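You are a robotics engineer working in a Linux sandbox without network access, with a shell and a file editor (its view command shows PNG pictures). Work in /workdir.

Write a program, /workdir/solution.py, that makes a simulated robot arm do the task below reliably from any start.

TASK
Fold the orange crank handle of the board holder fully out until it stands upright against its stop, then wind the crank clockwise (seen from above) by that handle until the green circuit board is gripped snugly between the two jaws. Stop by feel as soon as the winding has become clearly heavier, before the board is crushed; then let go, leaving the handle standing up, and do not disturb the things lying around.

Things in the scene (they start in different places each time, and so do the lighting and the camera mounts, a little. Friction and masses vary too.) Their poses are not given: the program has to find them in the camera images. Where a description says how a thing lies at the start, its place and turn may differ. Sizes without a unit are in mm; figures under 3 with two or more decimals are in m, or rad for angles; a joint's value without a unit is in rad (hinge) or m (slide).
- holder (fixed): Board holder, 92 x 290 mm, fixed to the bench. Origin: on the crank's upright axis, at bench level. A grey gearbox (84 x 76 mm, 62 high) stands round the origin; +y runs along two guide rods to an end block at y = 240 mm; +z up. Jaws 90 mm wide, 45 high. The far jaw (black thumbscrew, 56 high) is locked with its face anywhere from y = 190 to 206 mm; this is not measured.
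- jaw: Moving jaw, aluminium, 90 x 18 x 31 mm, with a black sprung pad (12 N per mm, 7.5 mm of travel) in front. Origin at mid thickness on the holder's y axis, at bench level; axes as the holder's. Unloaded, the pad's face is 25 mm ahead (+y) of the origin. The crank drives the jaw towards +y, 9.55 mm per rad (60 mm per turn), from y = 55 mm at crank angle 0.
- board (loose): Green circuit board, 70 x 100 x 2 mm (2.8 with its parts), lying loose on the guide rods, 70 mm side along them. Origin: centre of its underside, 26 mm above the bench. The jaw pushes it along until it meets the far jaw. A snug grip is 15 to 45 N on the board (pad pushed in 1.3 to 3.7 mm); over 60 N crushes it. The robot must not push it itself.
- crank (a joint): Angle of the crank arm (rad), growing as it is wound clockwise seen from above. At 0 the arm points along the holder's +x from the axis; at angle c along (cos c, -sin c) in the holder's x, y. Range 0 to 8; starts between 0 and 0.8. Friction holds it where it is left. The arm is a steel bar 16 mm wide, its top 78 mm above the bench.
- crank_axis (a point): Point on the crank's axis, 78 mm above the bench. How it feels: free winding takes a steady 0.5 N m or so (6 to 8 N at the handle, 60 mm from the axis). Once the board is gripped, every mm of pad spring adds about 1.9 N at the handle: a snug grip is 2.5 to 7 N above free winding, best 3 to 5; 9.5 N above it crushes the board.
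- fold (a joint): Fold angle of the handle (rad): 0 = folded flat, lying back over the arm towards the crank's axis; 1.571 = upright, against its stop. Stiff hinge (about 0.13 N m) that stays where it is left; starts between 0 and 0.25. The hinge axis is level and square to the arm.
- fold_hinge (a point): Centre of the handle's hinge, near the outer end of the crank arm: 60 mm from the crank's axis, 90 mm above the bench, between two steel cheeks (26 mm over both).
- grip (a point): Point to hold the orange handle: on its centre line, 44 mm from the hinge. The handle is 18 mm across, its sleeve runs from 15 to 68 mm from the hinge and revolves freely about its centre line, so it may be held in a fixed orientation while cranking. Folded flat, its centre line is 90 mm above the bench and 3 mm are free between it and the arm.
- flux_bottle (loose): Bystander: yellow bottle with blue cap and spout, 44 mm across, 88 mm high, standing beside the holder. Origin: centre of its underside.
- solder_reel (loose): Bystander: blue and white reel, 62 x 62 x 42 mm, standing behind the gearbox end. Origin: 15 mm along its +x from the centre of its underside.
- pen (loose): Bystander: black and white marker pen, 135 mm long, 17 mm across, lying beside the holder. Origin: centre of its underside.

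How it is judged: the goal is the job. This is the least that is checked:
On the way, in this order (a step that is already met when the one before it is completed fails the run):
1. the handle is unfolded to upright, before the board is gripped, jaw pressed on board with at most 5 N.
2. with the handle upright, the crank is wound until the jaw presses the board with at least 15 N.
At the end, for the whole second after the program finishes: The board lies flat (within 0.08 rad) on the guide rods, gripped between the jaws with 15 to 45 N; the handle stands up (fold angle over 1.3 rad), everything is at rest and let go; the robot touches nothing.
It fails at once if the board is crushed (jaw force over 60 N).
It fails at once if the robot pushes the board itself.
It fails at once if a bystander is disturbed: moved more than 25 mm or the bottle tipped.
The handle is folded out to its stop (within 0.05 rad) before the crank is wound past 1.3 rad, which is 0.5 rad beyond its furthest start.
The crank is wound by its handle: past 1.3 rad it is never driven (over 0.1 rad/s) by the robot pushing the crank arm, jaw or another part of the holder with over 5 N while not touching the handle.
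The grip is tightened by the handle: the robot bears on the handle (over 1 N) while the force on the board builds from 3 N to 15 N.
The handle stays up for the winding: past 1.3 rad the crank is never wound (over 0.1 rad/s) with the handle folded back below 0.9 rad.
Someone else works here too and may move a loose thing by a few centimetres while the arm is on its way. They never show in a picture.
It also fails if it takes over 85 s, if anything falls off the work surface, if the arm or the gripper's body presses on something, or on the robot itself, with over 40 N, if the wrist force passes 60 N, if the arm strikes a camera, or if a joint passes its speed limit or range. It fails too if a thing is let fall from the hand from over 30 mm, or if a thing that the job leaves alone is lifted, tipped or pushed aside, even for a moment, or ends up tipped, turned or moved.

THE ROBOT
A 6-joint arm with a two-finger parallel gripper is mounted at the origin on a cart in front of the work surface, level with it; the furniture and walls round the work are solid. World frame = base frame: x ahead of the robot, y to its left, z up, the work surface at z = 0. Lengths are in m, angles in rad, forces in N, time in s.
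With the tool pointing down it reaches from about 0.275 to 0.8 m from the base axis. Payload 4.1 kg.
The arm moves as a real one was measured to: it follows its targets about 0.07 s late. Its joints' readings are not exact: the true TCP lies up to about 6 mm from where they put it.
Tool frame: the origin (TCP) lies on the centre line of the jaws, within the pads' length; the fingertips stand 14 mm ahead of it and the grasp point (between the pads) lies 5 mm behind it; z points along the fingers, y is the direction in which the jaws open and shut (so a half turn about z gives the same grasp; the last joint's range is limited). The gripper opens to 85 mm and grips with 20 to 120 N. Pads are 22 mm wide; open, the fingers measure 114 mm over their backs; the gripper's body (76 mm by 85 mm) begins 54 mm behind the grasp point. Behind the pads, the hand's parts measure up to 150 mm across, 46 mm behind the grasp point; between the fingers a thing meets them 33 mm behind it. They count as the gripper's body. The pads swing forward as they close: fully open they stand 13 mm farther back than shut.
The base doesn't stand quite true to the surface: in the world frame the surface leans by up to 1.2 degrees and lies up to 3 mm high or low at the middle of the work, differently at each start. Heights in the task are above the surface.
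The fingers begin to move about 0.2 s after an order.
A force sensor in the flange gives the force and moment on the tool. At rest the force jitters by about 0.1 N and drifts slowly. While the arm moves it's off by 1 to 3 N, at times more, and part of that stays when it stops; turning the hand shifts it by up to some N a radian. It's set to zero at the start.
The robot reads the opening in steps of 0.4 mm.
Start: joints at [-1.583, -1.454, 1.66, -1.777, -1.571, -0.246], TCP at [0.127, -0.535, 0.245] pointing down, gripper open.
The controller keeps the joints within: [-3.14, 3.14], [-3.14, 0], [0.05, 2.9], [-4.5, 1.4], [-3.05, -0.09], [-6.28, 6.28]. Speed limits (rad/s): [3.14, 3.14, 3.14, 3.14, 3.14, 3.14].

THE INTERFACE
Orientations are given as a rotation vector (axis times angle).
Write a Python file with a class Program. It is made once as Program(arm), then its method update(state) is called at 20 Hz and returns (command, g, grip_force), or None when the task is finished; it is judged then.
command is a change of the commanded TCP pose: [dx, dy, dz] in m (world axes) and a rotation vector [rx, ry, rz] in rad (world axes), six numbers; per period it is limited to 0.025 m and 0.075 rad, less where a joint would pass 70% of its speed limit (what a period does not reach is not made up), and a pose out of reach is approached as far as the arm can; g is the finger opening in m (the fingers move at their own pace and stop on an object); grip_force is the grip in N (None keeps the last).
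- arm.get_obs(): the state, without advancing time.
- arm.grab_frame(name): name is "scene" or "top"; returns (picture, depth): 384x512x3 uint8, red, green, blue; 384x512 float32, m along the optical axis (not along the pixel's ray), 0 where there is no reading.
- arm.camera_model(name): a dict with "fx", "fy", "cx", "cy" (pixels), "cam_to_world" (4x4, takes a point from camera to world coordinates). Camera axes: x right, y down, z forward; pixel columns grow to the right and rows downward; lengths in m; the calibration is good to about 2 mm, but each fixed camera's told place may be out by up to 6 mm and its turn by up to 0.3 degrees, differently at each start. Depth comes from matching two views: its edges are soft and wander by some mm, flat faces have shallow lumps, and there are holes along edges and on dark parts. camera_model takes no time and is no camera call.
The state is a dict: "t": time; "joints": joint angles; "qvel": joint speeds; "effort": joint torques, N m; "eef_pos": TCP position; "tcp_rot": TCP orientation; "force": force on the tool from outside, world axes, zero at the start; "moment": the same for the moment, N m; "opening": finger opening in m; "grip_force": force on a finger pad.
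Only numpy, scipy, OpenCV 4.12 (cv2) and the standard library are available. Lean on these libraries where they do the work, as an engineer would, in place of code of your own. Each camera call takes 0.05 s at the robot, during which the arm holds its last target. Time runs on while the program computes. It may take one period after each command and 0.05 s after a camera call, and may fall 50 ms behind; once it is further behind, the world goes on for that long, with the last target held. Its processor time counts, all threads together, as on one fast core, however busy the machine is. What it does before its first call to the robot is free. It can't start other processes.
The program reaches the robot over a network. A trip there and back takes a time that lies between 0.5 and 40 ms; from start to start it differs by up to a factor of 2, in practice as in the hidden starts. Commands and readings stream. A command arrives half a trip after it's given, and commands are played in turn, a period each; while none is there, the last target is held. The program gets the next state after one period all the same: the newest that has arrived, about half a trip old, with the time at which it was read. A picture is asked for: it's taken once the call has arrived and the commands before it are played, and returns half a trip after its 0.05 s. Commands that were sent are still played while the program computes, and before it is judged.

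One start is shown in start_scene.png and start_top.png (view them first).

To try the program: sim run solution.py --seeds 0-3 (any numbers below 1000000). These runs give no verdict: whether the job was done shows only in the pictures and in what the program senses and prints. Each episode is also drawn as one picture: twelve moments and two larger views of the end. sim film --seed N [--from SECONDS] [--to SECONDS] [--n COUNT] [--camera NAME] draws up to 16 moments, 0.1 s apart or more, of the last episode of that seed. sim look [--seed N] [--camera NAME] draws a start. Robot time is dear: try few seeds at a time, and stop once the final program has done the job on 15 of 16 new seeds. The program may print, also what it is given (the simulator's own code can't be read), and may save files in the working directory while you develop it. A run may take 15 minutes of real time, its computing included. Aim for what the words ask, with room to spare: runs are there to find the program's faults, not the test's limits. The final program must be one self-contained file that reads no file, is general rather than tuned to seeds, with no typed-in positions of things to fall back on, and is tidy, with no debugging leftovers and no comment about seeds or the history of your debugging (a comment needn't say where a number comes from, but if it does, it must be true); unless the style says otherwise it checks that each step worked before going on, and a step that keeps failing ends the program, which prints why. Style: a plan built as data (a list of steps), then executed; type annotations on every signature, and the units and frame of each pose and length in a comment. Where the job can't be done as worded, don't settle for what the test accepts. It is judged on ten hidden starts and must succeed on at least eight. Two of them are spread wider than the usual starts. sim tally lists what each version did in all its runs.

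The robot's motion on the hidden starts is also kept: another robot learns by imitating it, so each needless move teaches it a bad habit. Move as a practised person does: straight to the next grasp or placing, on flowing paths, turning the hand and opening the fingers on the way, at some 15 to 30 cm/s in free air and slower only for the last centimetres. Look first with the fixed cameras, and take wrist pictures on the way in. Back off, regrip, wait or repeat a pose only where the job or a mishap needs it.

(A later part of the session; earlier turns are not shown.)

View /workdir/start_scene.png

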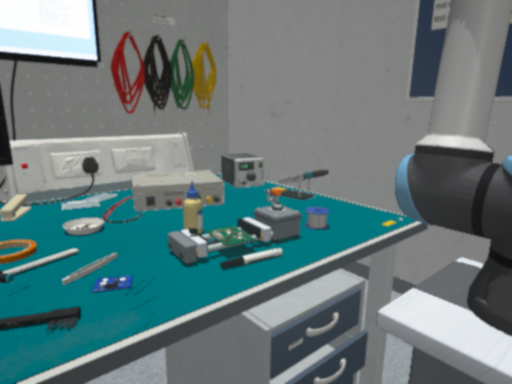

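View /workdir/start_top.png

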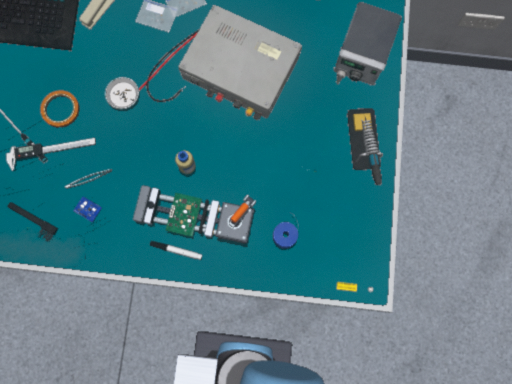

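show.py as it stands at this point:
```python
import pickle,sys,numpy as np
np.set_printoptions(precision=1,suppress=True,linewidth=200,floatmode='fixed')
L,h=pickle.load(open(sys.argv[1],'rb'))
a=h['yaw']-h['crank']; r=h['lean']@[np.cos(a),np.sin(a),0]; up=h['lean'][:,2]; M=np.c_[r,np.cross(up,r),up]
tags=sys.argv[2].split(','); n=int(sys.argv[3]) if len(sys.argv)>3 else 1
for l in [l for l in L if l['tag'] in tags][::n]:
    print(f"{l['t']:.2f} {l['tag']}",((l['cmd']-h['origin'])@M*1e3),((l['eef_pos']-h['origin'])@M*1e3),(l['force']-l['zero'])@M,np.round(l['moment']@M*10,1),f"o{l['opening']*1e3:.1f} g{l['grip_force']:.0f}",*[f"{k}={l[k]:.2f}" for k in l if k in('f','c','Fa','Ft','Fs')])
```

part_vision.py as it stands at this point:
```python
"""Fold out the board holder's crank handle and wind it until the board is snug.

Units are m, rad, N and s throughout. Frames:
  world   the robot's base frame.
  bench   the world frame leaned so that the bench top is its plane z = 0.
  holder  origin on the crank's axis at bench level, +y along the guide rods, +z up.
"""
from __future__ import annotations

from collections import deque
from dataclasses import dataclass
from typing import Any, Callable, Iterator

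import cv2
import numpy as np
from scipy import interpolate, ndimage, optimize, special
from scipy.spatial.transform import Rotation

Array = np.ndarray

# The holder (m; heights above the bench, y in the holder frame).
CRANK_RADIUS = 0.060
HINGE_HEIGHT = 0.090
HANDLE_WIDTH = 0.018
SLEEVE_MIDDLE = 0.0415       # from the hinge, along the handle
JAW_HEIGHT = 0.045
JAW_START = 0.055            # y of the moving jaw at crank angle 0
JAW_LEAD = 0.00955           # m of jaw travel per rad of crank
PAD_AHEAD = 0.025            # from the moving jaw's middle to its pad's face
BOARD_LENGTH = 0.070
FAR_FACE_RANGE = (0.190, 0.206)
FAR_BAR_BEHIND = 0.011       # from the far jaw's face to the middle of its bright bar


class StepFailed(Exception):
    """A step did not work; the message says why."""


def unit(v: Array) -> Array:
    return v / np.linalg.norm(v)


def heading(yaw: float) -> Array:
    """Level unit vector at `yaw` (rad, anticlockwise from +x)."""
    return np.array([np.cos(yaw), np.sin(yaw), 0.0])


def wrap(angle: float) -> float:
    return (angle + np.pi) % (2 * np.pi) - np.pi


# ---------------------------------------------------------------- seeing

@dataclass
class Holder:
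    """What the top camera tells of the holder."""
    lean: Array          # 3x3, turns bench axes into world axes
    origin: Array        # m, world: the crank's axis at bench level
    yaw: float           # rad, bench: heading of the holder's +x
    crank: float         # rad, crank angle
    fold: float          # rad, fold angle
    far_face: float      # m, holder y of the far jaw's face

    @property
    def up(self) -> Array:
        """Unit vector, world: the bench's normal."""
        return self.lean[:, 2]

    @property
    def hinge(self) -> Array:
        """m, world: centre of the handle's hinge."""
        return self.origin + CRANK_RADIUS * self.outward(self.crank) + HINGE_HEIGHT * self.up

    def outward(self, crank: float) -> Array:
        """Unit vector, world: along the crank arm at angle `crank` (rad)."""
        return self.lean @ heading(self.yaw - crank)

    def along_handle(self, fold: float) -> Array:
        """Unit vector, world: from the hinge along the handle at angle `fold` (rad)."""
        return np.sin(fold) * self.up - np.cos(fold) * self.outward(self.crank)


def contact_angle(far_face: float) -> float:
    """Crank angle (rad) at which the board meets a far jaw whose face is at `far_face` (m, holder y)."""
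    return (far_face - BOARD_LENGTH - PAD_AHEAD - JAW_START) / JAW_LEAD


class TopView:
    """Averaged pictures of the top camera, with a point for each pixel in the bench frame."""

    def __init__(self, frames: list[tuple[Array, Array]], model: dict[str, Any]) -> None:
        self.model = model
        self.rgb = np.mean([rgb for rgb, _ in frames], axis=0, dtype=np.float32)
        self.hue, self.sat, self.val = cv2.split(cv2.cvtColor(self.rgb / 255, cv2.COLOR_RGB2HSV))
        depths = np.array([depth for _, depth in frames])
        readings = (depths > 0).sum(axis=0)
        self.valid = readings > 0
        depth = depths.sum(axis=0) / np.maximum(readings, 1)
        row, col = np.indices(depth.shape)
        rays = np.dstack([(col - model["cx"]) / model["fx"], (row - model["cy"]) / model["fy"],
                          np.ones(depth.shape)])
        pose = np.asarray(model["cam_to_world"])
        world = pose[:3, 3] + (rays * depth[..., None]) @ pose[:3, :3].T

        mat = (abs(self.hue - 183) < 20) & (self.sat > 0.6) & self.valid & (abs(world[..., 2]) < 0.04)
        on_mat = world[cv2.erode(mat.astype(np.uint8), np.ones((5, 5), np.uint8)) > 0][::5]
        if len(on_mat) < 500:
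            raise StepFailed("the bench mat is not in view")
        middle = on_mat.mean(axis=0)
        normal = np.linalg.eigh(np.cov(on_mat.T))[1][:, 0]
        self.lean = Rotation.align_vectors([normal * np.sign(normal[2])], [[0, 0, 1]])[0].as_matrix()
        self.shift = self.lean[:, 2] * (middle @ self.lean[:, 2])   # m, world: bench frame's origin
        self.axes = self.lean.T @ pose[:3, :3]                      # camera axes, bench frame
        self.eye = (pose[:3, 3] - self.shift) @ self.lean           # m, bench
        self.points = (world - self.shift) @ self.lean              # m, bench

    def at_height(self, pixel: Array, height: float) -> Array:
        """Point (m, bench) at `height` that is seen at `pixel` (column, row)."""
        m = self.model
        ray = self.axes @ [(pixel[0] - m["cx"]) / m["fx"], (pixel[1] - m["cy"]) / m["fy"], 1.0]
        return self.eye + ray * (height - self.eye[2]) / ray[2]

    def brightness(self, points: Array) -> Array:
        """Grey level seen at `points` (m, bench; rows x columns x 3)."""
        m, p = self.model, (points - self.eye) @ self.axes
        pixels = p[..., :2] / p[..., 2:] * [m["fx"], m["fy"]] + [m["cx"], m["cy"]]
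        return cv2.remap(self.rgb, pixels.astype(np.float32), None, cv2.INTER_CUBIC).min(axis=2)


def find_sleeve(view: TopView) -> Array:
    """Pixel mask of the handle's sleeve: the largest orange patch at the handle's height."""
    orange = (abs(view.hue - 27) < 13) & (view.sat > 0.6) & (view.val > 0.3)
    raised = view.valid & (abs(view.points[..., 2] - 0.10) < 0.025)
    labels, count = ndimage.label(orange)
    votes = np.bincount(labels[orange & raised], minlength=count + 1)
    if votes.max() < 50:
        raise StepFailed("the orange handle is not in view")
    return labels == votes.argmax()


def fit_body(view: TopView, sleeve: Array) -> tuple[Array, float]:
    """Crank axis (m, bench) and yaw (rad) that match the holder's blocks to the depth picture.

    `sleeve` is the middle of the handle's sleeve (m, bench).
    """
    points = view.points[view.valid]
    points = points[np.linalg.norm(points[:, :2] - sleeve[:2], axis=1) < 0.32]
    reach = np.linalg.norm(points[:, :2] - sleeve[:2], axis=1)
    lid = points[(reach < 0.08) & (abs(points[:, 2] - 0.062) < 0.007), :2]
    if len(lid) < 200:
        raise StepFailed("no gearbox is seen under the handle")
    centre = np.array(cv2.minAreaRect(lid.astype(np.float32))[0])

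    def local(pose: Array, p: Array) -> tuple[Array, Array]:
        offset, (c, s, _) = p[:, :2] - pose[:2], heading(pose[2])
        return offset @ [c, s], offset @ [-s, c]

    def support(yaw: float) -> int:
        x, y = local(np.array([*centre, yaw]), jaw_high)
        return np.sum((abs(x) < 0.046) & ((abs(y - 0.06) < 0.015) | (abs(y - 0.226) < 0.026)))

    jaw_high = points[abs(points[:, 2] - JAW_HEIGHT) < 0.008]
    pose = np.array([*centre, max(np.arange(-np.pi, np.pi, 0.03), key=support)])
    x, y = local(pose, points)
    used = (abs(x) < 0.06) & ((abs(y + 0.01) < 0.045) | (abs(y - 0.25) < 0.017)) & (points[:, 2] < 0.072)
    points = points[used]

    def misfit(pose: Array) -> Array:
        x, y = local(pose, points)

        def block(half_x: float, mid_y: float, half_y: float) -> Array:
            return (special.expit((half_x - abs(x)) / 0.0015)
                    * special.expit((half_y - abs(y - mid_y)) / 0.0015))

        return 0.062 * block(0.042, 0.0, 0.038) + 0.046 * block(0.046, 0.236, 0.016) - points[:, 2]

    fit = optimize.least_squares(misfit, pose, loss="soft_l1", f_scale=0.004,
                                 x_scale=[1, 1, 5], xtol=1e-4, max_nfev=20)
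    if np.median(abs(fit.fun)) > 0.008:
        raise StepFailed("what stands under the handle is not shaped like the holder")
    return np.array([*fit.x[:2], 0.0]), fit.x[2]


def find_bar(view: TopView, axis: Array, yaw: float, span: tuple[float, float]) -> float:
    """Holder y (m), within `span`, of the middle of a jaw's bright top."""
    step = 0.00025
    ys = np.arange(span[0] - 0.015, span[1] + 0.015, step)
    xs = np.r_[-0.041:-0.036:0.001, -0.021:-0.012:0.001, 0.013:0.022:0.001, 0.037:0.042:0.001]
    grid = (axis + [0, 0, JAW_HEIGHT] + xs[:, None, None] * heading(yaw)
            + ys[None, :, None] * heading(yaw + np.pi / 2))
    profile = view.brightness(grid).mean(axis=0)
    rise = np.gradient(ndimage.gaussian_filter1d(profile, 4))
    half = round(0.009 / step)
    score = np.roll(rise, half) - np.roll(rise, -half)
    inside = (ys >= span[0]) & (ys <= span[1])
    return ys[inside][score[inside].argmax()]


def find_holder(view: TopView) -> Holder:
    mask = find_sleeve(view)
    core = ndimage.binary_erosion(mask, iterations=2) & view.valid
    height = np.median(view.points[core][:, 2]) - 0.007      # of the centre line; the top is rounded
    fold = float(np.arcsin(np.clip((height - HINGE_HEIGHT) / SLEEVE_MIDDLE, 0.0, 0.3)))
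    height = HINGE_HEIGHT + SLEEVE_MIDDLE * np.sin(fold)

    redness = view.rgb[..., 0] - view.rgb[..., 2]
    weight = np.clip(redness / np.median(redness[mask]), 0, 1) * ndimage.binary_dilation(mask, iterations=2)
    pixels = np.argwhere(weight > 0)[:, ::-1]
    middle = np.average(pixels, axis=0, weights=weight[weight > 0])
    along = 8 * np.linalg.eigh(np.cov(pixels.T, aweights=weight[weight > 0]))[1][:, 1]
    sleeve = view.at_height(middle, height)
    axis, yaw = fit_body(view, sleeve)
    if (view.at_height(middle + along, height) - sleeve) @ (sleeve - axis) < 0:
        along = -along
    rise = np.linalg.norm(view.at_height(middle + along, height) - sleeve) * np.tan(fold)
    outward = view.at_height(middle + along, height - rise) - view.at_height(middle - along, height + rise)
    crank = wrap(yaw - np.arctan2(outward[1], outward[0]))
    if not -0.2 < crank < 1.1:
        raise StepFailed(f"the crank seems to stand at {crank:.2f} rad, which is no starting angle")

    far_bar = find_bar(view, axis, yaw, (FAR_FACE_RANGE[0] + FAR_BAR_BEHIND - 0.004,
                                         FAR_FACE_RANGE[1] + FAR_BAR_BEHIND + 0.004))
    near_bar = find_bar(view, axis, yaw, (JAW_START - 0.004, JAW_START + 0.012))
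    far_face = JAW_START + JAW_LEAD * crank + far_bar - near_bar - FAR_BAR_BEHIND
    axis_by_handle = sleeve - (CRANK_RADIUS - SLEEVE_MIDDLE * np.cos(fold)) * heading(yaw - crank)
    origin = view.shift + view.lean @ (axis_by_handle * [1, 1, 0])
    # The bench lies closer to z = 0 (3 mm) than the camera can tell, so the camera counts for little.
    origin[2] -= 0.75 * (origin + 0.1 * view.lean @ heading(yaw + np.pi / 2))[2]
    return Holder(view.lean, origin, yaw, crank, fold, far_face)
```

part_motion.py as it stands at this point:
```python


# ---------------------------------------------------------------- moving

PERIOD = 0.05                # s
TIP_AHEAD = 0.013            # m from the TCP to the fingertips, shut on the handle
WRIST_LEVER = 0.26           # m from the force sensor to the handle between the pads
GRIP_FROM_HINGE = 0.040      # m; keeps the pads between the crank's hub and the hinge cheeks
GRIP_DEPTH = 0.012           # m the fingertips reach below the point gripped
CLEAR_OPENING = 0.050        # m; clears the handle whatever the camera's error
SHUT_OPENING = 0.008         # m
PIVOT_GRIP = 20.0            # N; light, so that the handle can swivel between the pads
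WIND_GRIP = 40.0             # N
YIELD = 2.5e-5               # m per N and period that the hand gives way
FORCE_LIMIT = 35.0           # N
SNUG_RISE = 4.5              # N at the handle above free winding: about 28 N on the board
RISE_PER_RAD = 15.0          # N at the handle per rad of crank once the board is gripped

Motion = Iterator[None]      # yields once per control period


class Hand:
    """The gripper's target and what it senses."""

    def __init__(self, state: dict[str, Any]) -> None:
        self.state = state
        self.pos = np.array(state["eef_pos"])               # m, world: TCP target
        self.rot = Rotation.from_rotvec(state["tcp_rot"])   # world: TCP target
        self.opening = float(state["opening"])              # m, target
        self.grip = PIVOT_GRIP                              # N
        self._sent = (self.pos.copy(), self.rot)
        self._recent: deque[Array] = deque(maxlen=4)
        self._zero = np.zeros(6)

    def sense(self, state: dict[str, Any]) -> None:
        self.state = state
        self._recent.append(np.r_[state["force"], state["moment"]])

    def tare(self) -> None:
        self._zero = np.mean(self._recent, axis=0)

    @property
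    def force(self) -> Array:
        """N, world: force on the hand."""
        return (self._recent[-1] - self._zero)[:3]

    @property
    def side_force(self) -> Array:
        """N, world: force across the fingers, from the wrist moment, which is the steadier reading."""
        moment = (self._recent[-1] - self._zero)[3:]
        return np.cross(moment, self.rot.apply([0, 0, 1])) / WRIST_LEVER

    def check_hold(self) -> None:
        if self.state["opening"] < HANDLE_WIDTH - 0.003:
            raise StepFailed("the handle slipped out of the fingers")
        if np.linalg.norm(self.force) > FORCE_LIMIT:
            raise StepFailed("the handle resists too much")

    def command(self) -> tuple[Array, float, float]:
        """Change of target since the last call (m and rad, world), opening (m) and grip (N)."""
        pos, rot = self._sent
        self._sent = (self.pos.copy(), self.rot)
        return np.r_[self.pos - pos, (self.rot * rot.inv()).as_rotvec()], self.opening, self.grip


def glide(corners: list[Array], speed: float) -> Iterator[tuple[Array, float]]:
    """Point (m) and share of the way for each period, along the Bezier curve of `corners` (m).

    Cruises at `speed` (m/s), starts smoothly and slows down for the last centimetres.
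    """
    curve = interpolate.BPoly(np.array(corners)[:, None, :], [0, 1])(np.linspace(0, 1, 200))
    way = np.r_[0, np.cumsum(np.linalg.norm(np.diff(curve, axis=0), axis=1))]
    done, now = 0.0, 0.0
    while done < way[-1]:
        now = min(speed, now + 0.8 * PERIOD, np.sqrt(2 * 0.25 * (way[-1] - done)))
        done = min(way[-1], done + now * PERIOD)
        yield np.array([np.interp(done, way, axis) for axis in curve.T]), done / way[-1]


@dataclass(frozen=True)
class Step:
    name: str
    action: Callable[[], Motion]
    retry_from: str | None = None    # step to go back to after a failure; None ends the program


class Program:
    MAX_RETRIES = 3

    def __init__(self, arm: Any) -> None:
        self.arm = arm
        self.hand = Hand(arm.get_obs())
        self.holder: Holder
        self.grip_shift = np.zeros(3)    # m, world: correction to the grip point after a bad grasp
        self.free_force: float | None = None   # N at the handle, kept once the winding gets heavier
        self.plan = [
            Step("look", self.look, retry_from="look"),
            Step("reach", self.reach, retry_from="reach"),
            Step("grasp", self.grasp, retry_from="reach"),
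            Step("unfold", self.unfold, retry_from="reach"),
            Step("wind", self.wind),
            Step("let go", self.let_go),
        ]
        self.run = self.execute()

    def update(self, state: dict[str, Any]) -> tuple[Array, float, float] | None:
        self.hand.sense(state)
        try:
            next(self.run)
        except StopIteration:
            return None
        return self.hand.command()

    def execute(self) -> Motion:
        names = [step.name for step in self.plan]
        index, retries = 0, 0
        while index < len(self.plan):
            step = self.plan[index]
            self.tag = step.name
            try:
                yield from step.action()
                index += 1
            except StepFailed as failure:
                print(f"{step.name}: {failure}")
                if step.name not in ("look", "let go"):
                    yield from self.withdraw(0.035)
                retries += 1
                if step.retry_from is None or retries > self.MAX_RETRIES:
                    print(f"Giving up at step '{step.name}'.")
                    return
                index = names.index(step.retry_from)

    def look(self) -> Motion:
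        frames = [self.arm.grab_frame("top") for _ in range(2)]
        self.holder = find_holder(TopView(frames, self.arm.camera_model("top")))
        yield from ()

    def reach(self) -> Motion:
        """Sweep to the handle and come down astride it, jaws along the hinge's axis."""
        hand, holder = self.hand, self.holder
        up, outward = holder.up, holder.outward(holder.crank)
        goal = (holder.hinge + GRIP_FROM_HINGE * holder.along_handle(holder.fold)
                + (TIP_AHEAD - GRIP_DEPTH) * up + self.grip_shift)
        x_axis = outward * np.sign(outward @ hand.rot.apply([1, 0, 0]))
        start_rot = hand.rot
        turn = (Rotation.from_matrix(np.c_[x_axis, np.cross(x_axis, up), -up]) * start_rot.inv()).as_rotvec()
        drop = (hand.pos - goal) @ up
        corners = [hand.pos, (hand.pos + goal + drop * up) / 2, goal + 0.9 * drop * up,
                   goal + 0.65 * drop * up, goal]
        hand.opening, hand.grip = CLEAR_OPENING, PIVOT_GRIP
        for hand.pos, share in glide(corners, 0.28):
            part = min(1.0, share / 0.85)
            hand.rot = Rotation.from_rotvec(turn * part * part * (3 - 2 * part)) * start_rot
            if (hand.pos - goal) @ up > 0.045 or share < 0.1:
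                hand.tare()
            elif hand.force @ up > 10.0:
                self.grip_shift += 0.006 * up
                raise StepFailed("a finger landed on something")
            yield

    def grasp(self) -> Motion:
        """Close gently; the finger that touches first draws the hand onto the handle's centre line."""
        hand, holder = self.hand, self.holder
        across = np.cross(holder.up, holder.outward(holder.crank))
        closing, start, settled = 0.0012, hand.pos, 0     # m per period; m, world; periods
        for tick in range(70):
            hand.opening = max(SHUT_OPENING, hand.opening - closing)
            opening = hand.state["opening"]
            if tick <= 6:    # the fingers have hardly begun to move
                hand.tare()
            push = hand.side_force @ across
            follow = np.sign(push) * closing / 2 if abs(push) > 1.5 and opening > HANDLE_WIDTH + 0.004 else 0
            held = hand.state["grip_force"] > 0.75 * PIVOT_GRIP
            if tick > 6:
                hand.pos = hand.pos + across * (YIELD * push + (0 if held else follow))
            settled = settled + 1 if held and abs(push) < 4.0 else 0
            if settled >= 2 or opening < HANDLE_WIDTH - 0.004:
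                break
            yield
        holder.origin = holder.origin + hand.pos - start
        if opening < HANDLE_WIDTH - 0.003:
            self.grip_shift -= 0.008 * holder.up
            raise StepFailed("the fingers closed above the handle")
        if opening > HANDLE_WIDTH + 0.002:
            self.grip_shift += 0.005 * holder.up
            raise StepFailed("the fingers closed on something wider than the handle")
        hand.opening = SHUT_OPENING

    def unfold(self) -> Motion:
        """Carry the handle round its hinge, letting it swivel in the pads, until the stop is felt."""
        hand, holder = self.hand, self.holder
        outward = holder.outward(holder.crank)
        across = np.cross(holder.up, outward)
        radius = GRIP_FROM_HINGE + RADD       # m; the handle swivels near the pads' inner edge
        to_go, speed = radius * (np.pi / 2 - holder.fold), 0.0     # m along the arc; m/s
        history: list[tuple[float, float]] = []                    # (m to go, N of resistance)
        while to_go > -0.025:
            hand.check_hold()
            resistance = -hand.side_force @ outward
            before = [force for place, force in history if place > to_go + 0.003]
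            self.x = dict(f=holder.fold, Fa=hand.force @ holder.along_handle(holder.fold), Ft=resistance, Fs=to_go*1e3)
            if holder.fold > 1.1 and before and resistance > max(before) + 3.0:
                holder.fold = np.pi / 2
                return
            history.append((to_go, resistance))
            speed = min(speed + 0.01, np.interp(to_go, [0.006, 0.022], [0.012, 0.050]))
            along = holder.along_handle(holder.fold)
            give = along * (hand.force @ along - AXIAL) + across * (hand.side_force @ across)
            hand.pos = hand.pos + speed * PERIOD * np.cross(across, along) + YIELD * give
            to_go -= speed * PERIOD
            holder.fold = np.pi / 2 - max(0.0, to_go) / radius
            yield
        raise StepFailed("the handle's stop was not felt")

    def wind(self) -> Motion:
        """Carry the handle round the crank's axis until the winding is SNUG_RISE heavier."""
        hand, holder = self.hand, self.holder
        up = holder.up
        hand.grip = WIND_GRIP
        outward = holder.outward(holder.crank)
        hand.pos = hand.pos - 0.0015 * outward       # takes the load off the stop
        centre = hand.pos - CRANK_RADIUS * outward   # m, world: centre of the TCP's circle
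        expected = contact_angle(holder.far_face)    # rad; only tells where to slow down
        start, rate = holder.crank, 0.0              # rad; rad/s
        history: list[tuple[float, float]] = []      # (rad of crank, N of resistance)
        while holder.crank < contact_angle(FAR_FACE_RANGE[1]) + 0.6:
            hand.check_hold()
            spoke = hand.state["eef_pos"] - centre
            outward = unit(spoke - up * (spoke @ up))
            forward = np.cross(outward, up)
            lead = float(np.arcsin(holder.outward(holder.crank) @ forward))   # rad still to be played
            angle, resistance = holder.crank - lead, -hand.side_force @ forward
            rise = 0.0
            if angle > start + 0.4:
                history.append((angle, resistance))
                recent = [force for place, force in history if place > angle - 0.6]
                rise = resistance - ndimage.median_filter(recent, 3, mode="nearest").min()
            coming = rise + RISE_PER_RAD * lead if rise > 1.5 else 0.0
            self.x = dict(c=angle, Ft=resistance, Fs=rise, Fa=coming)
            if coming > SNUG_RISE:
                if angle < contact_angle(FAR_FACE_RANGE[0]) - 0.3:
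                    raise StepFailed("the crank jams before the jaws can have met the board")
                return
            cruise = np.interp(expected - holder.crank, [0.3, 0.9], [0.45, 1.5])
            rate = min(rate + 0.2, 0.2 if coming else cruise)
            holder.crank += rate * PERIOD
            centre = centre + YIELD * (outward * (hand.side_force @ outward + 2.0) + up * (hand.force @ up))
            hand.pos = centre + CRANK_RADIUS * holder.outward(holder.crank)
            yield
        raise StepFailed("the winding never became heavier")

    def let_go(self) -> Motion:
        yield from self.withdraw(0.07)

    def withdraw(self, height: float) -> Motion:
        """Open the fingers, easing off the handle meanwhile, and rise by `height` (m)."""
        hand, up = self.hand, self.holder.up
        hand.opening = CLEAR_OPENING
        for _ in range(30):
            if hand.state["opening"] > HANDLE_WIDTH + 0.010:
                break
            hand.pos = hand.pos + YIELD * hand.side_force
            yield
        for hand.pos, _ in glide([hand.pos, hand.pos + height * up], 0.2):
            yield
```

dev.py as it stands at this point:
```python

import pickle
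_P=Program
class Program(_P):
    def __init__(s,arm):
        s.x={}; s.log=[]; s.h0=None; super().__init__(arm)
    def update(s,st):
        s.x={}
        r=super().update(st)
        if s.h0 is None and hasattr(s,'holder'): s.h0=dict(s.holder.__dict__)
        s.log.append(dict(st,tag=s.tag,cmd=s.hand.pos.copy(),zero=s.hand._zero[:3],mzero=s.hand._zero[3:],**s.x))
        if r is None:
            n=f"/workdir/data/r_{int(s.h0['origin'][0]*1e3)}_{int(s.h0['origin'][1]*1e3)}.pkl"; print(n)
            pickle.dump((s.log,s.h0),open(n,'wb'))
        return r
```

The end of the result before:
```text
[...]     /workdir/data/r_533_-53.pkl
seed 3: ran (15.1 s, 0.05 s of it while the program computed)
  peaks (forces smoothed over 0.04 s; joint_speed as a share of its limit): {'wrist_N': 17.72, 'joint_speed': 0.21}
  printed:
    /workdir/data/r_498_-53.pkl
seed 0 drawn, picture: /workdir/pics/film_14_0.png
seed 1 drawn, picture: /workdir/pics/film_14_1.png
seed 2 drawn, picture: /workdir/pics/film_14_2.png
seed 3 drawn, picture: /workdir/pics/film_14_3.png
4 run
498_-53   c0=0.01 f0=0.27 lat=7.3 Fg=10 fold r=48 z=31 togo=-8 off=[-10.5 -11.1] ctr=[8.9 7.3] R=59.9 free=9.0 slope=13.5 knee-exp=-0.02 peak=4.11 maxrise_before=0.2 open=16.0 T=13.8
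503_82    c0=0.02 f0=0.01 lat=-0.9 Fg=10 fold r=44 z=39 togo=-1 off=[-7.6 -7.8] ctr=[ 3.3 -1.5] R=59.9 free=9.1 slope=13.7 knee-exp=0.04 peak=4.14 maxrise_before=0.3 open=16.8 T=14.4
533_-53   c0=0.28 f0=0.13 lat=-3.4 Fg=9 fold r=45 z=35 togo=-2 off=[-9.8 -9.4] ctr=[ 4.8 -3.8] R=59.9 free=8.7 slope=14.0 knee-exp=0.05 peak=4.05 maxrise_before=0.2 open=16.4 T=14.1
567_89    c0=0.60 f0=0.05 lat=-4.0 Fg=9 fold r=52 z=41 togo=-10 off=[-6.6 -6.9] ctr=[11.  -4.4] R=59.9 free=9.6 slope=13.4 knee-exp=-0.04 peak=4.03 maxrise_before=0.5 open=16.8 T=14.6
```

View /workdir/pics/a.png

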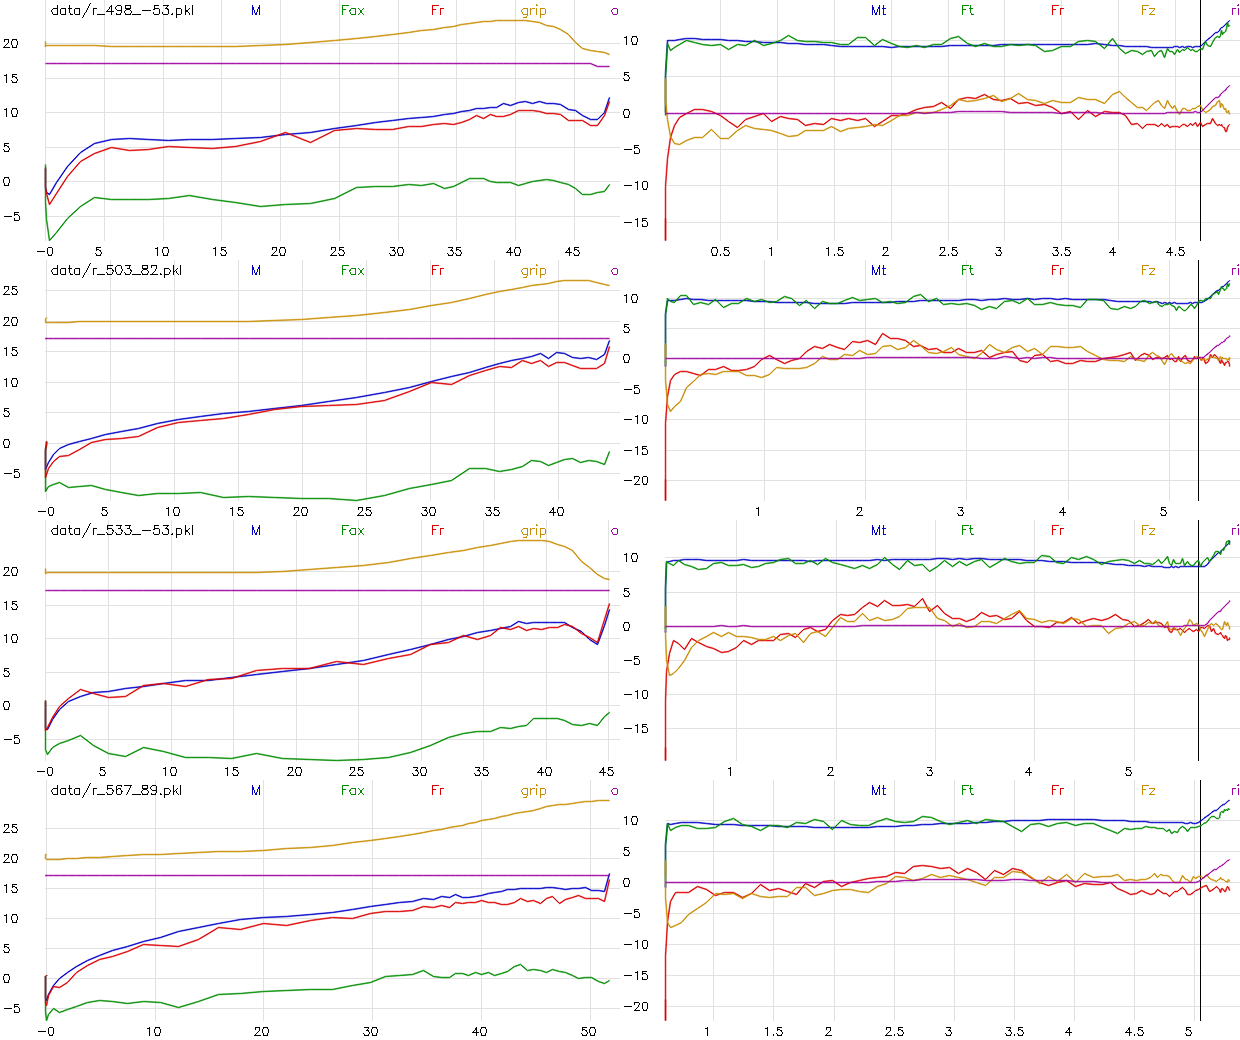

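```bash
cd /workdir; python3 - <<'E'
import re
v=open('part_vision.py').read(); m=open('part_motion.py').read()
def rep(s,a,b):
    assert s.count(a)==1,a
    return s.replace(a,b)
def between(s,a,b,new):
    i=s.index(a); j=s.index(b,i); return s[:i]+new+s[j:]
v=between(v,'class TopView','        mat = ','''def world_points(depth: Array, model: dict[str, Any]) -> Array:
    """Point (m, world) for each pixel of a depth picture (m)."""
    row, col = np.indices(depth.shape)
    rays = np.dstack([(col - model["cx"]) / model["fx"], (row - model["cy"]) / model["fy"],
                      np.ones(depth.shape)])
    pose = np.asarray(model["cam_to_world"])
    return pose[:3, 3] + (rays * depth[..., None]) @ pose[:3, :3].T


def coloured(rgb: Array, hue: float, spread: float) -> Array:
    """Mask of the strongly coloured pixels within `spread` of `hue` (degrees)."""
    h, s, v = cv2.split(cv2.cvtColor(rgb.astype(np.float32) / 255, cv2.COLOR_RGB2HSV))
    return (abs(h - hue) < spread) & (s > 0.5) & (v > 0.15)


class TopView:
    """Averaged pictures of the top camera, with a point for each pixel in the bench frame."""

    def __init__(self, frames: list[tuple[Array, Array]], model: dict[str, Any]) -> None:
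        self.model = model
        self.rgb = np.mean([rgb for rgb, _ in frames], axis=0, dtype=np.float32)
        depths = np.array([depth for _, depth in frames])
        readings = (depths > 0).sum(axis=0)
        self.valid = readings > 0
        world = world_points(depths.sum(axis=0) / np.maximum(readings, 1), model)
        pose = np.asarray(model["cam_to_world"])

''')
v=rep(v,"(abs(self.hue - 183) < 20) & (self.sat > 0.6) &","coloured(self.rgb, *MAT_HUE) &")
v=rep(v,"(abs(view.hue - 27) < 13) & (view.sat > 0.6) & (view.val > 0.3)","coloured(view.rgb, *HANDLE_HUE)")
v=rep(v,"\n\n\nclass StepFailed","\n\nHANDLE_HUE = (27.0, 14.0)    # degrees: middle and spread\nMAT_HUE = (183.0, 25.0)\n\n\nclass StepFailed")
v=rep(v,"HINGE_HEIGHT = 0.090\n","GEARBOX_HEIGHT = 0.062\nHINGE_HEIGHT = 0.090\n")
v=rep(v,"points[:, 2] - 0.062)","points[:, 2] - GEARBOX_HEIGHT)")
v=rep(v,"        return 0.062 * block(0.042, 0.0, 0.038) + 0.046 * block(0.046, 0.236, 0.016) - points[:, 2]",
"        gearbox, end_block = block(0.042, 0.0, 0.038), block(0.046, 0.236, 0.016)\n        return GEARBOX_HEIGHT * gearbox + JAW_HEIGHT * end_block - points[:, 2]")
v=rep(v,'''    def local(pose: Array, p: Array) -> tuple[Array, Array]:
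''','''    def local(pose: Array, p: Array) -> tuple[Array, Array]:
        """Holder x and y (m) of points `p` (m, bench), for a holder at `pose` (x, y, yaw; bench)."""
''')
v=rep(v,'''    def support(yaw: float) -> int:
''','''    def support(yaw: float) -> int:
        """How many points lie where the jaws and the end block would be at `yaw` (rad)."""
''')
v=rep(v,'''    def misfit(pose: Array) -> Array:
''','''    def misfit(pose: Array) -> Array:
        """Height errors (m) of the soft-edged gearbox and end block."""
''')
v=rep(v,"0.037:0.042:0.001]\n","0.037:0.042:0.001]   # m, clear of the rods\n")
v=rep(v,"    xs = np.r_[-0.041:-0.036:0.001, -0.021:-0.012:0.001, 0.013:0.022:0.001, 0.037:0.042:0.001]   # m, clear of the rods\n",
"    side = np.r_[0.013:0.022:0.001, 0.037:0.042:0.001]     # m, holder x: clear of rods and thumbscrew\n    xs = np.r_[-side, side]\n")
v=rep(v,"def find_holder(view: TopView) -> Holder:\n",'def find_holder(view: TopView) -> Holder:\n    """Locate the holder by its handle, gearbox and jaws; lengths in m, in the bench frame until the end."""\n')
v=rep(v,"0.0, 0.3)))","0.0, 0.27)))")
v=rep(v,'"""What the top camera tells of the holder."""','"""The holder as the top camera saw it, kept up to date as the hand works."""')

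m=between(m,'PERIOD = ','Motion = ','''PERIOD = 0.05                # s
TIP_AHEAD = 0.013            # m from the TCP to the fingertips, shut on the handle
WRIST_LEVER = 0.26           # m from the force sensor to the handle between the pads
ARM_STIFFNESS = 8000.0       # N per m that the hand is held back from its target
YIELD = 2.5e-5               # m per N and period that the hand gives way
FORCE_LIMIT = 35.0           # N

PINCH_FROM_HINGE = 0.040     # m along the handle; keeps the pads between the hub and the hinge cheeks
PINCH_DEPTH = 0.012          # m the fingertips reach below the point pinched
SWIVEL_RADIUS = 0.044        # m, radius of the hand's arc while unfolding
SWIVEL_DRIFT = 0.009         # m the handle works towards the pads' edge in a full unfolding
HOLD_TIP_HEIGHT = 0.032      # m of the fingertips above the hinge while winding
CLEAR_OPENING = 0.050        # m; clears the handle in spite of the camera's error
LOOSE_OPENING = 0.023        # m
SHUT_OPENING = 0.008         # m
PINCH_FORCE = 20.0           # N; light, so that the handle can swivel between the pads
HOLD_FORCE = 35.0            # N

STOP_RISE = 3.5              # N gained within 2 mm when the handle meets its stop
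SNUG_RISE = 4.2              # N at the handle above free winding: about 26 N on the board
JAM_RISE = 8.0               # N above free winding, where the jaws cannot yet have met the board
RISE_PER_RAD = 14.0          # N at the handle per rad of crank once the board is gripped

''')
m=m.replace('PIVOT_GRIP','PINCH_FORCE').replace('GRIP_FROM_HINGE','PINCH_FROM_HINGE').replace('GRIP_DEPTH','PINCH_DEPTH')
m=rep(m,"            self.tag = step.name\n","")
m=rep(m,"        self.free_force: float | None = None   # N at the handle, kept once the winding gets heavier\n","        self.drift = 0.0                 # m the handle lies inward of the pads' middle\n")
m=between(m,'            Step("wind"','        ]\n','''            Step("seat", self.seat, retry_from="reach"),
            Step("wind", self.wind),     # not repeated: it takes the feel of free winding to stop safely
            Step("let go", self.let_go),
''')
m=rep(m,"        self._recent: deque[Array] = deque(maxlen=4)\n","        self._recent: deque[Array] = deque(maxlen=4)        # force (N) and moment (N m), world\n")
m=between(m,'    def unfold','    def withdraw','''    def unfold(self) -> Motion:
        """Carry the handle round its hinge, letting it swivel in the pads, until the stop is felt."""
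        hand, holder = self.hand, self.holder
        outward = holder.outward(holder.crank)
        across = np.cross(holder.up, outward)
        arc = SWIVEL_RADIUS * (np.pi / 2 - holder.fold)    # m
        self.drift = min(SWIVEL_DRIFT, arc / 2)
        to_go, speed = arc, 0.0                            # m along the arc; m/s
        history: list[tuple[float, float]] = []            # (m to go, N of resistance)
        while to_go > -0.028:
            hand.check_hold()
            resistance = -hand.side_force @ outward
            if holder.fold > 1.1 and to_go < arc - 0.005:
                history.append((to_go, resistance))
                lowest = min(force for place, force in history if place < to_go + 0.002)
                if resistance > lowest + STOP_RISE:
                    holder.fold = np.pi / 2
                    return
            speed = min(speed + 0.01, np.interp(to_go, [0.006, 0.022], [0.012, 0.050]))
            along = holder.along_handle(holder.fold)
            give = along * (hand.force @ along) + across * (hand.side_force @ across)
            hand.pos = hand.pos + speed * PERIOD * np.cross(across, along) + YIELD * give
            to_go -= speed * PERIOD
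            holder.fold = np.pi / 2 - max(0.0, to_go) / SWIVEL_RADIUS
            yield
        raise StepFailed("the handle's stop was not felt")

    def seat(self) -> Motion:
        """Swivelling leaves the handle on the pads' edge: ease the grip, centre it and hold it firmly."""
        hand, holder = self.hand, self.holder
        up, outward = holder.up, holder.outward(holder.crank)
        hand.pos = hand.pos + outward * ((hand.state["eef_pos"] - hand.pos) @ outward - 0.0005)
        rise = HOLD_TIP_HEIGHT + TIP_AHEAD - (hand.pos - holder.hinge) @ up      # m
        goal = hand.pos - self.drift * outward + rise * up                       # m, world
        holder.origin = holder.origin + outward * ((goal - holder.hinge) @ outward)
        hand.opening = LOOSE_OPENING
        yield from self.until(lambda: hand.state["grip_force"] < 3.0, "the fingers did not loosen")
        for tick, (hand.pos, _) in enumerate(glide([hand.pos, goal], 0.06)):
            if tick == 2:    # the fingers follow 0.2 s later, as the hand arrives
                hand.opening, hand.grip = SHUT_OPENING, HOLD_FORCE
            yield
        hand.opening, hand.grip = SHUT_OPENING, HOLD_FORCE
        yield from self.until(lambda: hand.state["grip_force"] > PINCH_FORCE, "the fingers did not grip")
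        hand.check_hold()

    def wind(self) -> Motion:
        """Carry the handle round the crank's axis until the winding is SNUG_RISE heavier."""
        hand, holder = self.hand, self.holder
        up = holder.up
        centre = hand.pos - CRANK_RADIUS * holder.outward(holder.crank)   # m, world: of the TCP's circle
        earliest, latest = (contact_angle(face) for face in FAR_FACE_RANGE)   # rad
        expected = contact_angle(holder.far_face)    # rad; only tells where to slow down
        start, rate = holder.crank, 0.0              # rad; rad/s
        history: list[tuple[float, float]] = []      # (rad of crank, N of resistance)
        while holder.crank < latest + 0.6:
            hand.check_hold()
            spoke = hand.state["eef_pos"] - centre
            outward = unit(spoke - up * (spoke @ up))
            forward = np.cross(outward, up)
            lead = float(np.arcsin(holder.outward(holder.crank) @ forward))   # rad, target ahead of hand
            angle, resistance = holder.crank - lead, -hand.side_force @ forward
            rise = 0.0                               # N above the lightest winding of late
            if angle > start + 0.4:
                history.append((angle, resistance))
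                recent = [force for place, force in history if place > angle - 0.6]
                rise = resistance - ndimage.median_filter(recent, 3, mode="nearest").min()
            if rise > JAM_RISE and angle < earliest - 0.3:
                raise StepFailed("the crank jams before the jaws can have met the board")
            gripping = rise > 1.5 and angle >= earliest - 0.3
            run_on = lead - resistance / (ARM_STIFFNESS * CRANK_RADIUS)       # rad, if the target stops now
            if gripping and rise + RISE_PER_RAD * run_on > SNUG_RISE:
                return
            cruise = np.interp(expected - holder.crank, [0.3, 0.9], [0.45, 1.5])
            rate = min(rate + 0.2, 0.2 if gripping else cruise)
            holder.crank += rate * PERIOD
            # Giving way keeps the hand on the crank's true circle, leaning 2 N on the handle's stop.
            centre = centre + YIELD * (outward * (hand.side_force @ outward + 2.0) + up * (hand.force @ up))
            hand.pos = centre + CRANK_RADIUS * holder.outward(holder.crank)
            yield
        raise StepFailed("the winding never became heavier")

    def let_go(self) -> Motion:
        """Lift clear, and see that the handle has stayed up."""
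        holder = self.holder
        yield from self.withdraw(0.07)
        rgb, depth = self.arm.grab_frame("scene")
        seen = world_points(depth, self.arm.camera_model("scene"))[coloured(rgb, *HANDLE_HUE) & (depth > 0)]
        tip = holder.hinge + 0.06 * holder.up        # m, world
        if np.sum(np.linalg.norm(seen - tip, axis=1) < 0.03) < 5:
            raise StepFailed("the handle is not seen standing up")

    def until(self, reached: Callable[[], bool], complaint: str) -> Motion:
        """Hold still until `reached`, for a second at most."""
        for _ in range(round(1.0 / PERIOD)):
            if reached():
                return
            yield
        raise StepFailed(complaint)

''')
m=rep(m,'''        for _ in range(30):
            if hand.state["opening"] > HANDLE_WIDTH + 0.010:
                break
            hand.pos = hand.pos + YIELD * hand.side_force
''','''        for tick in range(30):
            if hand.state["opening"] > HANDLE_WIDTH + 0.010:
                break
            if tick >= 2:    # the arm has caught up with its target
                hand.pos = hand.pos + YIELD * hand.side_force
''')
m=rep(m,"        drop = (hand.pos - goal) @ up\n","        drop = (hand.pos - goal) @ up                # m\n")
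m=rep(m,"+ self.grip_shift)\n","+ self.grip_shift)      # m, world\n")
open('solution.py','w').write(v+m)
E
cat > dev.py <<'E'

import pickle
_P=Program
class Program(_P):
    def __init__(s,arm):
        s.log=[]; s.h0=None; super().__init__(arm)
    def update(s,st):
        r=super().update(st); x={}; tag='end'
        if r is not None:
            tag=s.run.gi_frame.f_locals['step'].name; l=s.run.gi_yieldfrom.gi_frame.f_locals
            if 'to_go' in l: x=dict(f=s.holder.fold,Fa=s.hand.force@l['along'],Ft=l['resistance'],Fs=l['to_go']*1e3)
            if 'run_on' in l: x=dict(c=l['angle'],Ft=l['resistance'],Fs=l['rise'])
        if s.h0 is None and hasattr(s,'holder'): s.h0=dict(s.holder.__dict__)
        s.log.append(dict(st,tag=tag,cmd=s.hand.pos.copy(),zero=s.hand._zero[:3],mzero=s.hand._zero[3:],**x))
        if r is None:
            n=f"/workdir/data/r_{int(s.h0['origin'][0]*1e3)}_{int(s.h0['origin'][1]*1e3)}.pkl"; print(n)
            pickle.dump((s.log,s.h0),open(n,'wb'))
        return r
E
rm data/r_*; cat solution.py dev.py > e.py; sim run e.py --seeds 3-6; python3 rep.py data/r_*; python3 show.py data/r_498_-53.pkl seat,"let go"
```

View /workdir/pics/a.png

```text
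seed 3: ran (15.77 s)
  peaks (forces smoothed over 0.04 s; joint_speed as a share of its limit): {'wrist_N': 13.72, 'joint_speed': 0.21}
  printed:
    /workdir/data/r_498_-53.pkl
seed 4: ran (16.23 s, 0.06 s of it while the program computed)
  peaks (forces smoothed over 0.04 s; joint_speed as a share of its limit): {'wrist_N': 18.61, 'joint_speed': 0.21}
  printed:
    /workdir/data/r_549_2.pkl
seed 5: ran (16.22 s)
  peaks (forces smoothed over 0.04 s; joint_speed as a share of its limit): {'wrist_N': 18.69, 'joint_speed': 0.22}
  printed:
    /workdir/data/r_471_7.pkl
seed 6: ran (15.47 s, 0.05 s of it while the program computed)
  peaks (forces smoothed over 0.04 s; joint_speed as a share of its limit): {'wrist_N': 19.33, 'joint_speed': 0.19}
  printed:
    /workdir/data/r_529_-121.pkl
seed 3 drawn, picture: /workdir/pics/film_18_3.png
seed 4 drawn, picture: /workdir/pics/film_18_4.png
seed 5 drawn, picture: /workdir/pics/film_18_5.png
seed 6 drawn, picture: /workdir/pics/film_18_6.png
4 run
471_7     c0=0.45 f0=0.00 lat=0.3 Fg=4 fold r=46 z=40 togo=-4 off=[0.8 0.9] ctr=[-2.7  0.1] R=59.7 free=9.1 slope=14.1 knee-exp=0.04 peak=4.15 maxrise_before=0.3 open=17.2 T=14.8
498_-53   c0=0.01 f0=0.27 lat=7.3 Fg=9 fold r=48 z=31 togo=-8 off=[-2.1 -2.9] ctr=[0.1 7.3] R=59.8 free=9.0 slope=14.3 knee-exp=-0.01 peak=4.22 maxrise_before=0.2 open=16.8 T=14.4
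529_-121  c0=0.51 f0=0.00 lat=1.5 Fg=11 fold r=46 z=40 togo=-4 off=[-1.2 -0.9] ctr=[-3.1  1.7] R=59.9 free=9.2 slope=13.2 knee-exp=0.05 peak=4.20 maxrise_before=0.3 open=17.2 T=14.1
549_2     c0=0.57 f0=0.20 lat=2.1 Fg=10 fold r=48 z=33 togo=-7 off=[1.2 1.6] ctr=[-0.4  1.9] R=59.8 free=9.0 slope=14.3 knee-exp=-0.03 peak=4.17 maxrise_before=0.3 open=17.2 T=14.8
7.46 seat [ 69.0   7.5 133.6] [ 69.5   7.6 133.0] [-12.4  -0.1   0.1] [ 0.3 33.7 -0.1] o16.8 g19
7.51 seat [ 69.0   7.5 133.6] [ 69.9   7.6 132.9] [-13.9  -0.4   0.7] [-0.0 38.9 -0.2] o16.8 g18
7.56 seat [ 69.0   7.5 133.6] [ 69.7   7.5 132.8] [-10.8  -0.2   2.3] [ 0.6 32.5 -0.3] o16.8 g19
7.61 seat [ 69.0   7.5 133.6] [ 68.9   7.5 133.1] [-3.7 -0.5 -1.9] [-0.9 11.2 -0.0] o16.8 g19
7.66 seat [ 69.0   7.5 133.6] [ 68.6   7.5 133.2] [-0.9 -0.6 -3.7] [-1.1  4.4 -0.1] o16.8 g19
7.71 seat [ 69.0   7.5 133.6] [ 68.6   7.5 133.2] [-0.6 -0.6 -4.3] [-1.6  3.1 -0.0] o17.6 g8
7.76 seat [ 67.0   7.5 133.9] [ 68.8   7.5 133.4] [0.1 0.2 0.1] [-0.1  0.6 -0.0] o22.4 g0
7.81 seat [ 64.0   7.5 134.4] [ 68.9   7.5 133.5] [-0.0  0.1 -0.1] [-0.1  0.7  0.0] o22.8 g0
7.86 seat [ 61.8   7.5 134.7] [ 68.5   7.5 133.6] [ 0.7 -0.1 -0.2] [-0.2 -0.1 -0.0] o22.8 g0
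7.91 seat [ 60.3   7.5 134.9] [ 66.8   7.5 133.8] [ 0.7 -0.1  0.0] [-0.2  0.0 -0.1] o22.8 g0
7.96 seat [ 60.0   7.5 135.0] [ 64.3   7.5 134.2] [0.2 0.3 0.3] [-0.2  0.8  0.0] o22.8 g0
8.01 seat [ 60.0   7.5 135.0] [ 62.1   7.5 134.6] [0.1 0.2 0.1] [-0.1  1.1 -0.1] o22.8 g0
8.06 seat [ 60.0   7.5 135.0] [ 60.7   7.5 134.9] [0.2 0.0 0.4] [-0.1  1.3 -0.1] o22.8 g0
8.11 seat [ 60.0   7.5 135.0] [ 60.1   7.5 135.0] [ 0.3 -0.1  0.4] [-0.2  1.0 -0.1] o22.4 g0
13.26 let go [ 17.1  64.4 136.0] [ 14.7  65.0 135.3] [-12.8   0.8   0.2] [ 4.0 34.6 -0.3] o16.8 g39
13.31 let go [ 17.1  64.4 136.0] [ 15.3  64.9 135.3] [-12.8   1.7   0.7] [ 4.7 34.8 -0.3] o16.8 g39
13.36 let go [ 16.7  64.5 136.0] [ 15.7  64.7 135.3] [-12.2   1.8   0.4] [ 4.9 34.6 -0.3] o16.8 g39
13.41 let go [ 16.4  64.5 136.0] [ 15.9  64.7 135.3] [-12.2   1.6   0.2] [ 5.0 34.9 -0.3] o16.8 g39
13.46 let go [ 16.1  64.6 136.0] [ 15.8  64.7 135.3] [-11.5   1.8   0.1] [ 4.8 33.3 -0.2] o16.8 g39
13.51 let go [ 15.8  64.6 136.0] [ 15.7  64.7 135.3] [-9.1  0.9 -2.9] [ 1.9 26.2 -0.2] o17.6 g19
13.56 let go [ 15.8  64.6 136.0] [ 16.1  64.6 135.8] [ 0.1  0.4 -0.7] [-0.3  0.5  0.0] o24.0 g0
13.61 let go [ 15.8  64.6 138.0] [ 16.1  64.6 136.0] [ 0.3  0.5 -0.9] [-0.1  0.8 -0.1] o31.6 g0
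13.66 let go [ 15.8  64.6 142.0] [ 15.9  64.6 136.0] [ 0.4  0.8 -0.3] [-0.1  0.7  0.0] o38.8 g0
13.71 let go [ 15.8  64.6 148.0] [ 15.7  64.6 136.4] [ 0.3  0.3 -1.3] [-0.1  0.9 -0.0] o46.4 g0
13.76 let go [ 15.8  64.6 156.0] [ 15.6  64.6 138.2] [-0.7 -0.2 -0.5] [-0.1  0.8 -0.1] o50.0 g0
13.81 let go [ 15.8  64.6 163.9] [ 15.6  64.6 141.9] [-0.1 -0.4 -0.7] [-0.0  0.8  0.0] o50.0 g0
13.86 let go [ 15.8  64.6 171.2] [ 15.6  64.6 147.8] [-0.1 -0.5 -1.7] [-0.0  0.8 -0.1] o50.0 g0
13.91 let go [ 15.8  64.6 177.8] [ 15.7  64.6 155.2] [ 0.7  0.1 -0.8] [-0.2  0.7 -0.1] o50.0 g0
13.96 let go [ 15.8  64.6 183.7] [ 15.8  64.6 163.1] [-0.2 -0.0  0.9] [-0.2  0.6 -0.1] o50.0 g0
14.01 let go [ 15.8  64.6 189.0] [ 15.9  64.6 170.5] [-0.1  0.2  0.6] [-0.1  0.6  0.0] o50.0 g0
14.06 let go [ 15.8  64.6 193.6] [ 15.9  64.6 177.2] [-1.8  0.4  0.8] [-0.1  0.7 -0.1] o50.0 g0
14.11 let go [ 15.8  64.6 197.5] [ 15.9  64.6 183.2] [-0.6  0.7  0.2] [-0.2  0.7 -0.0] o50.0 g0
14.16 let go [ 15.8  64.6 200.8] [ 15.9  64.6 188.6] [-0.5  0.9  0.6] [-0.0  0.8  0.0] o50.0 g0
14.21 let go [ 15.8  64.6 203.4] [ 15.9  64.6 193.2] [0.0 0.0 0.4] [-0.2  0.7 -0.0] o50.0 g0
14.26 let go [ 15.8  64.6 205.2] [ 15.9  64.6 197.2] [-0.1  0.3 -0.7] [-0.1  0.8 -0.0] o50.0 g0
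14.31 let go [ 15.8  64.6 206.0] [ 15.9  64.6 200.5] [ 0.6  0.6 -0.3] [-0.1  0.7 -0.0] o50.0 g0
```

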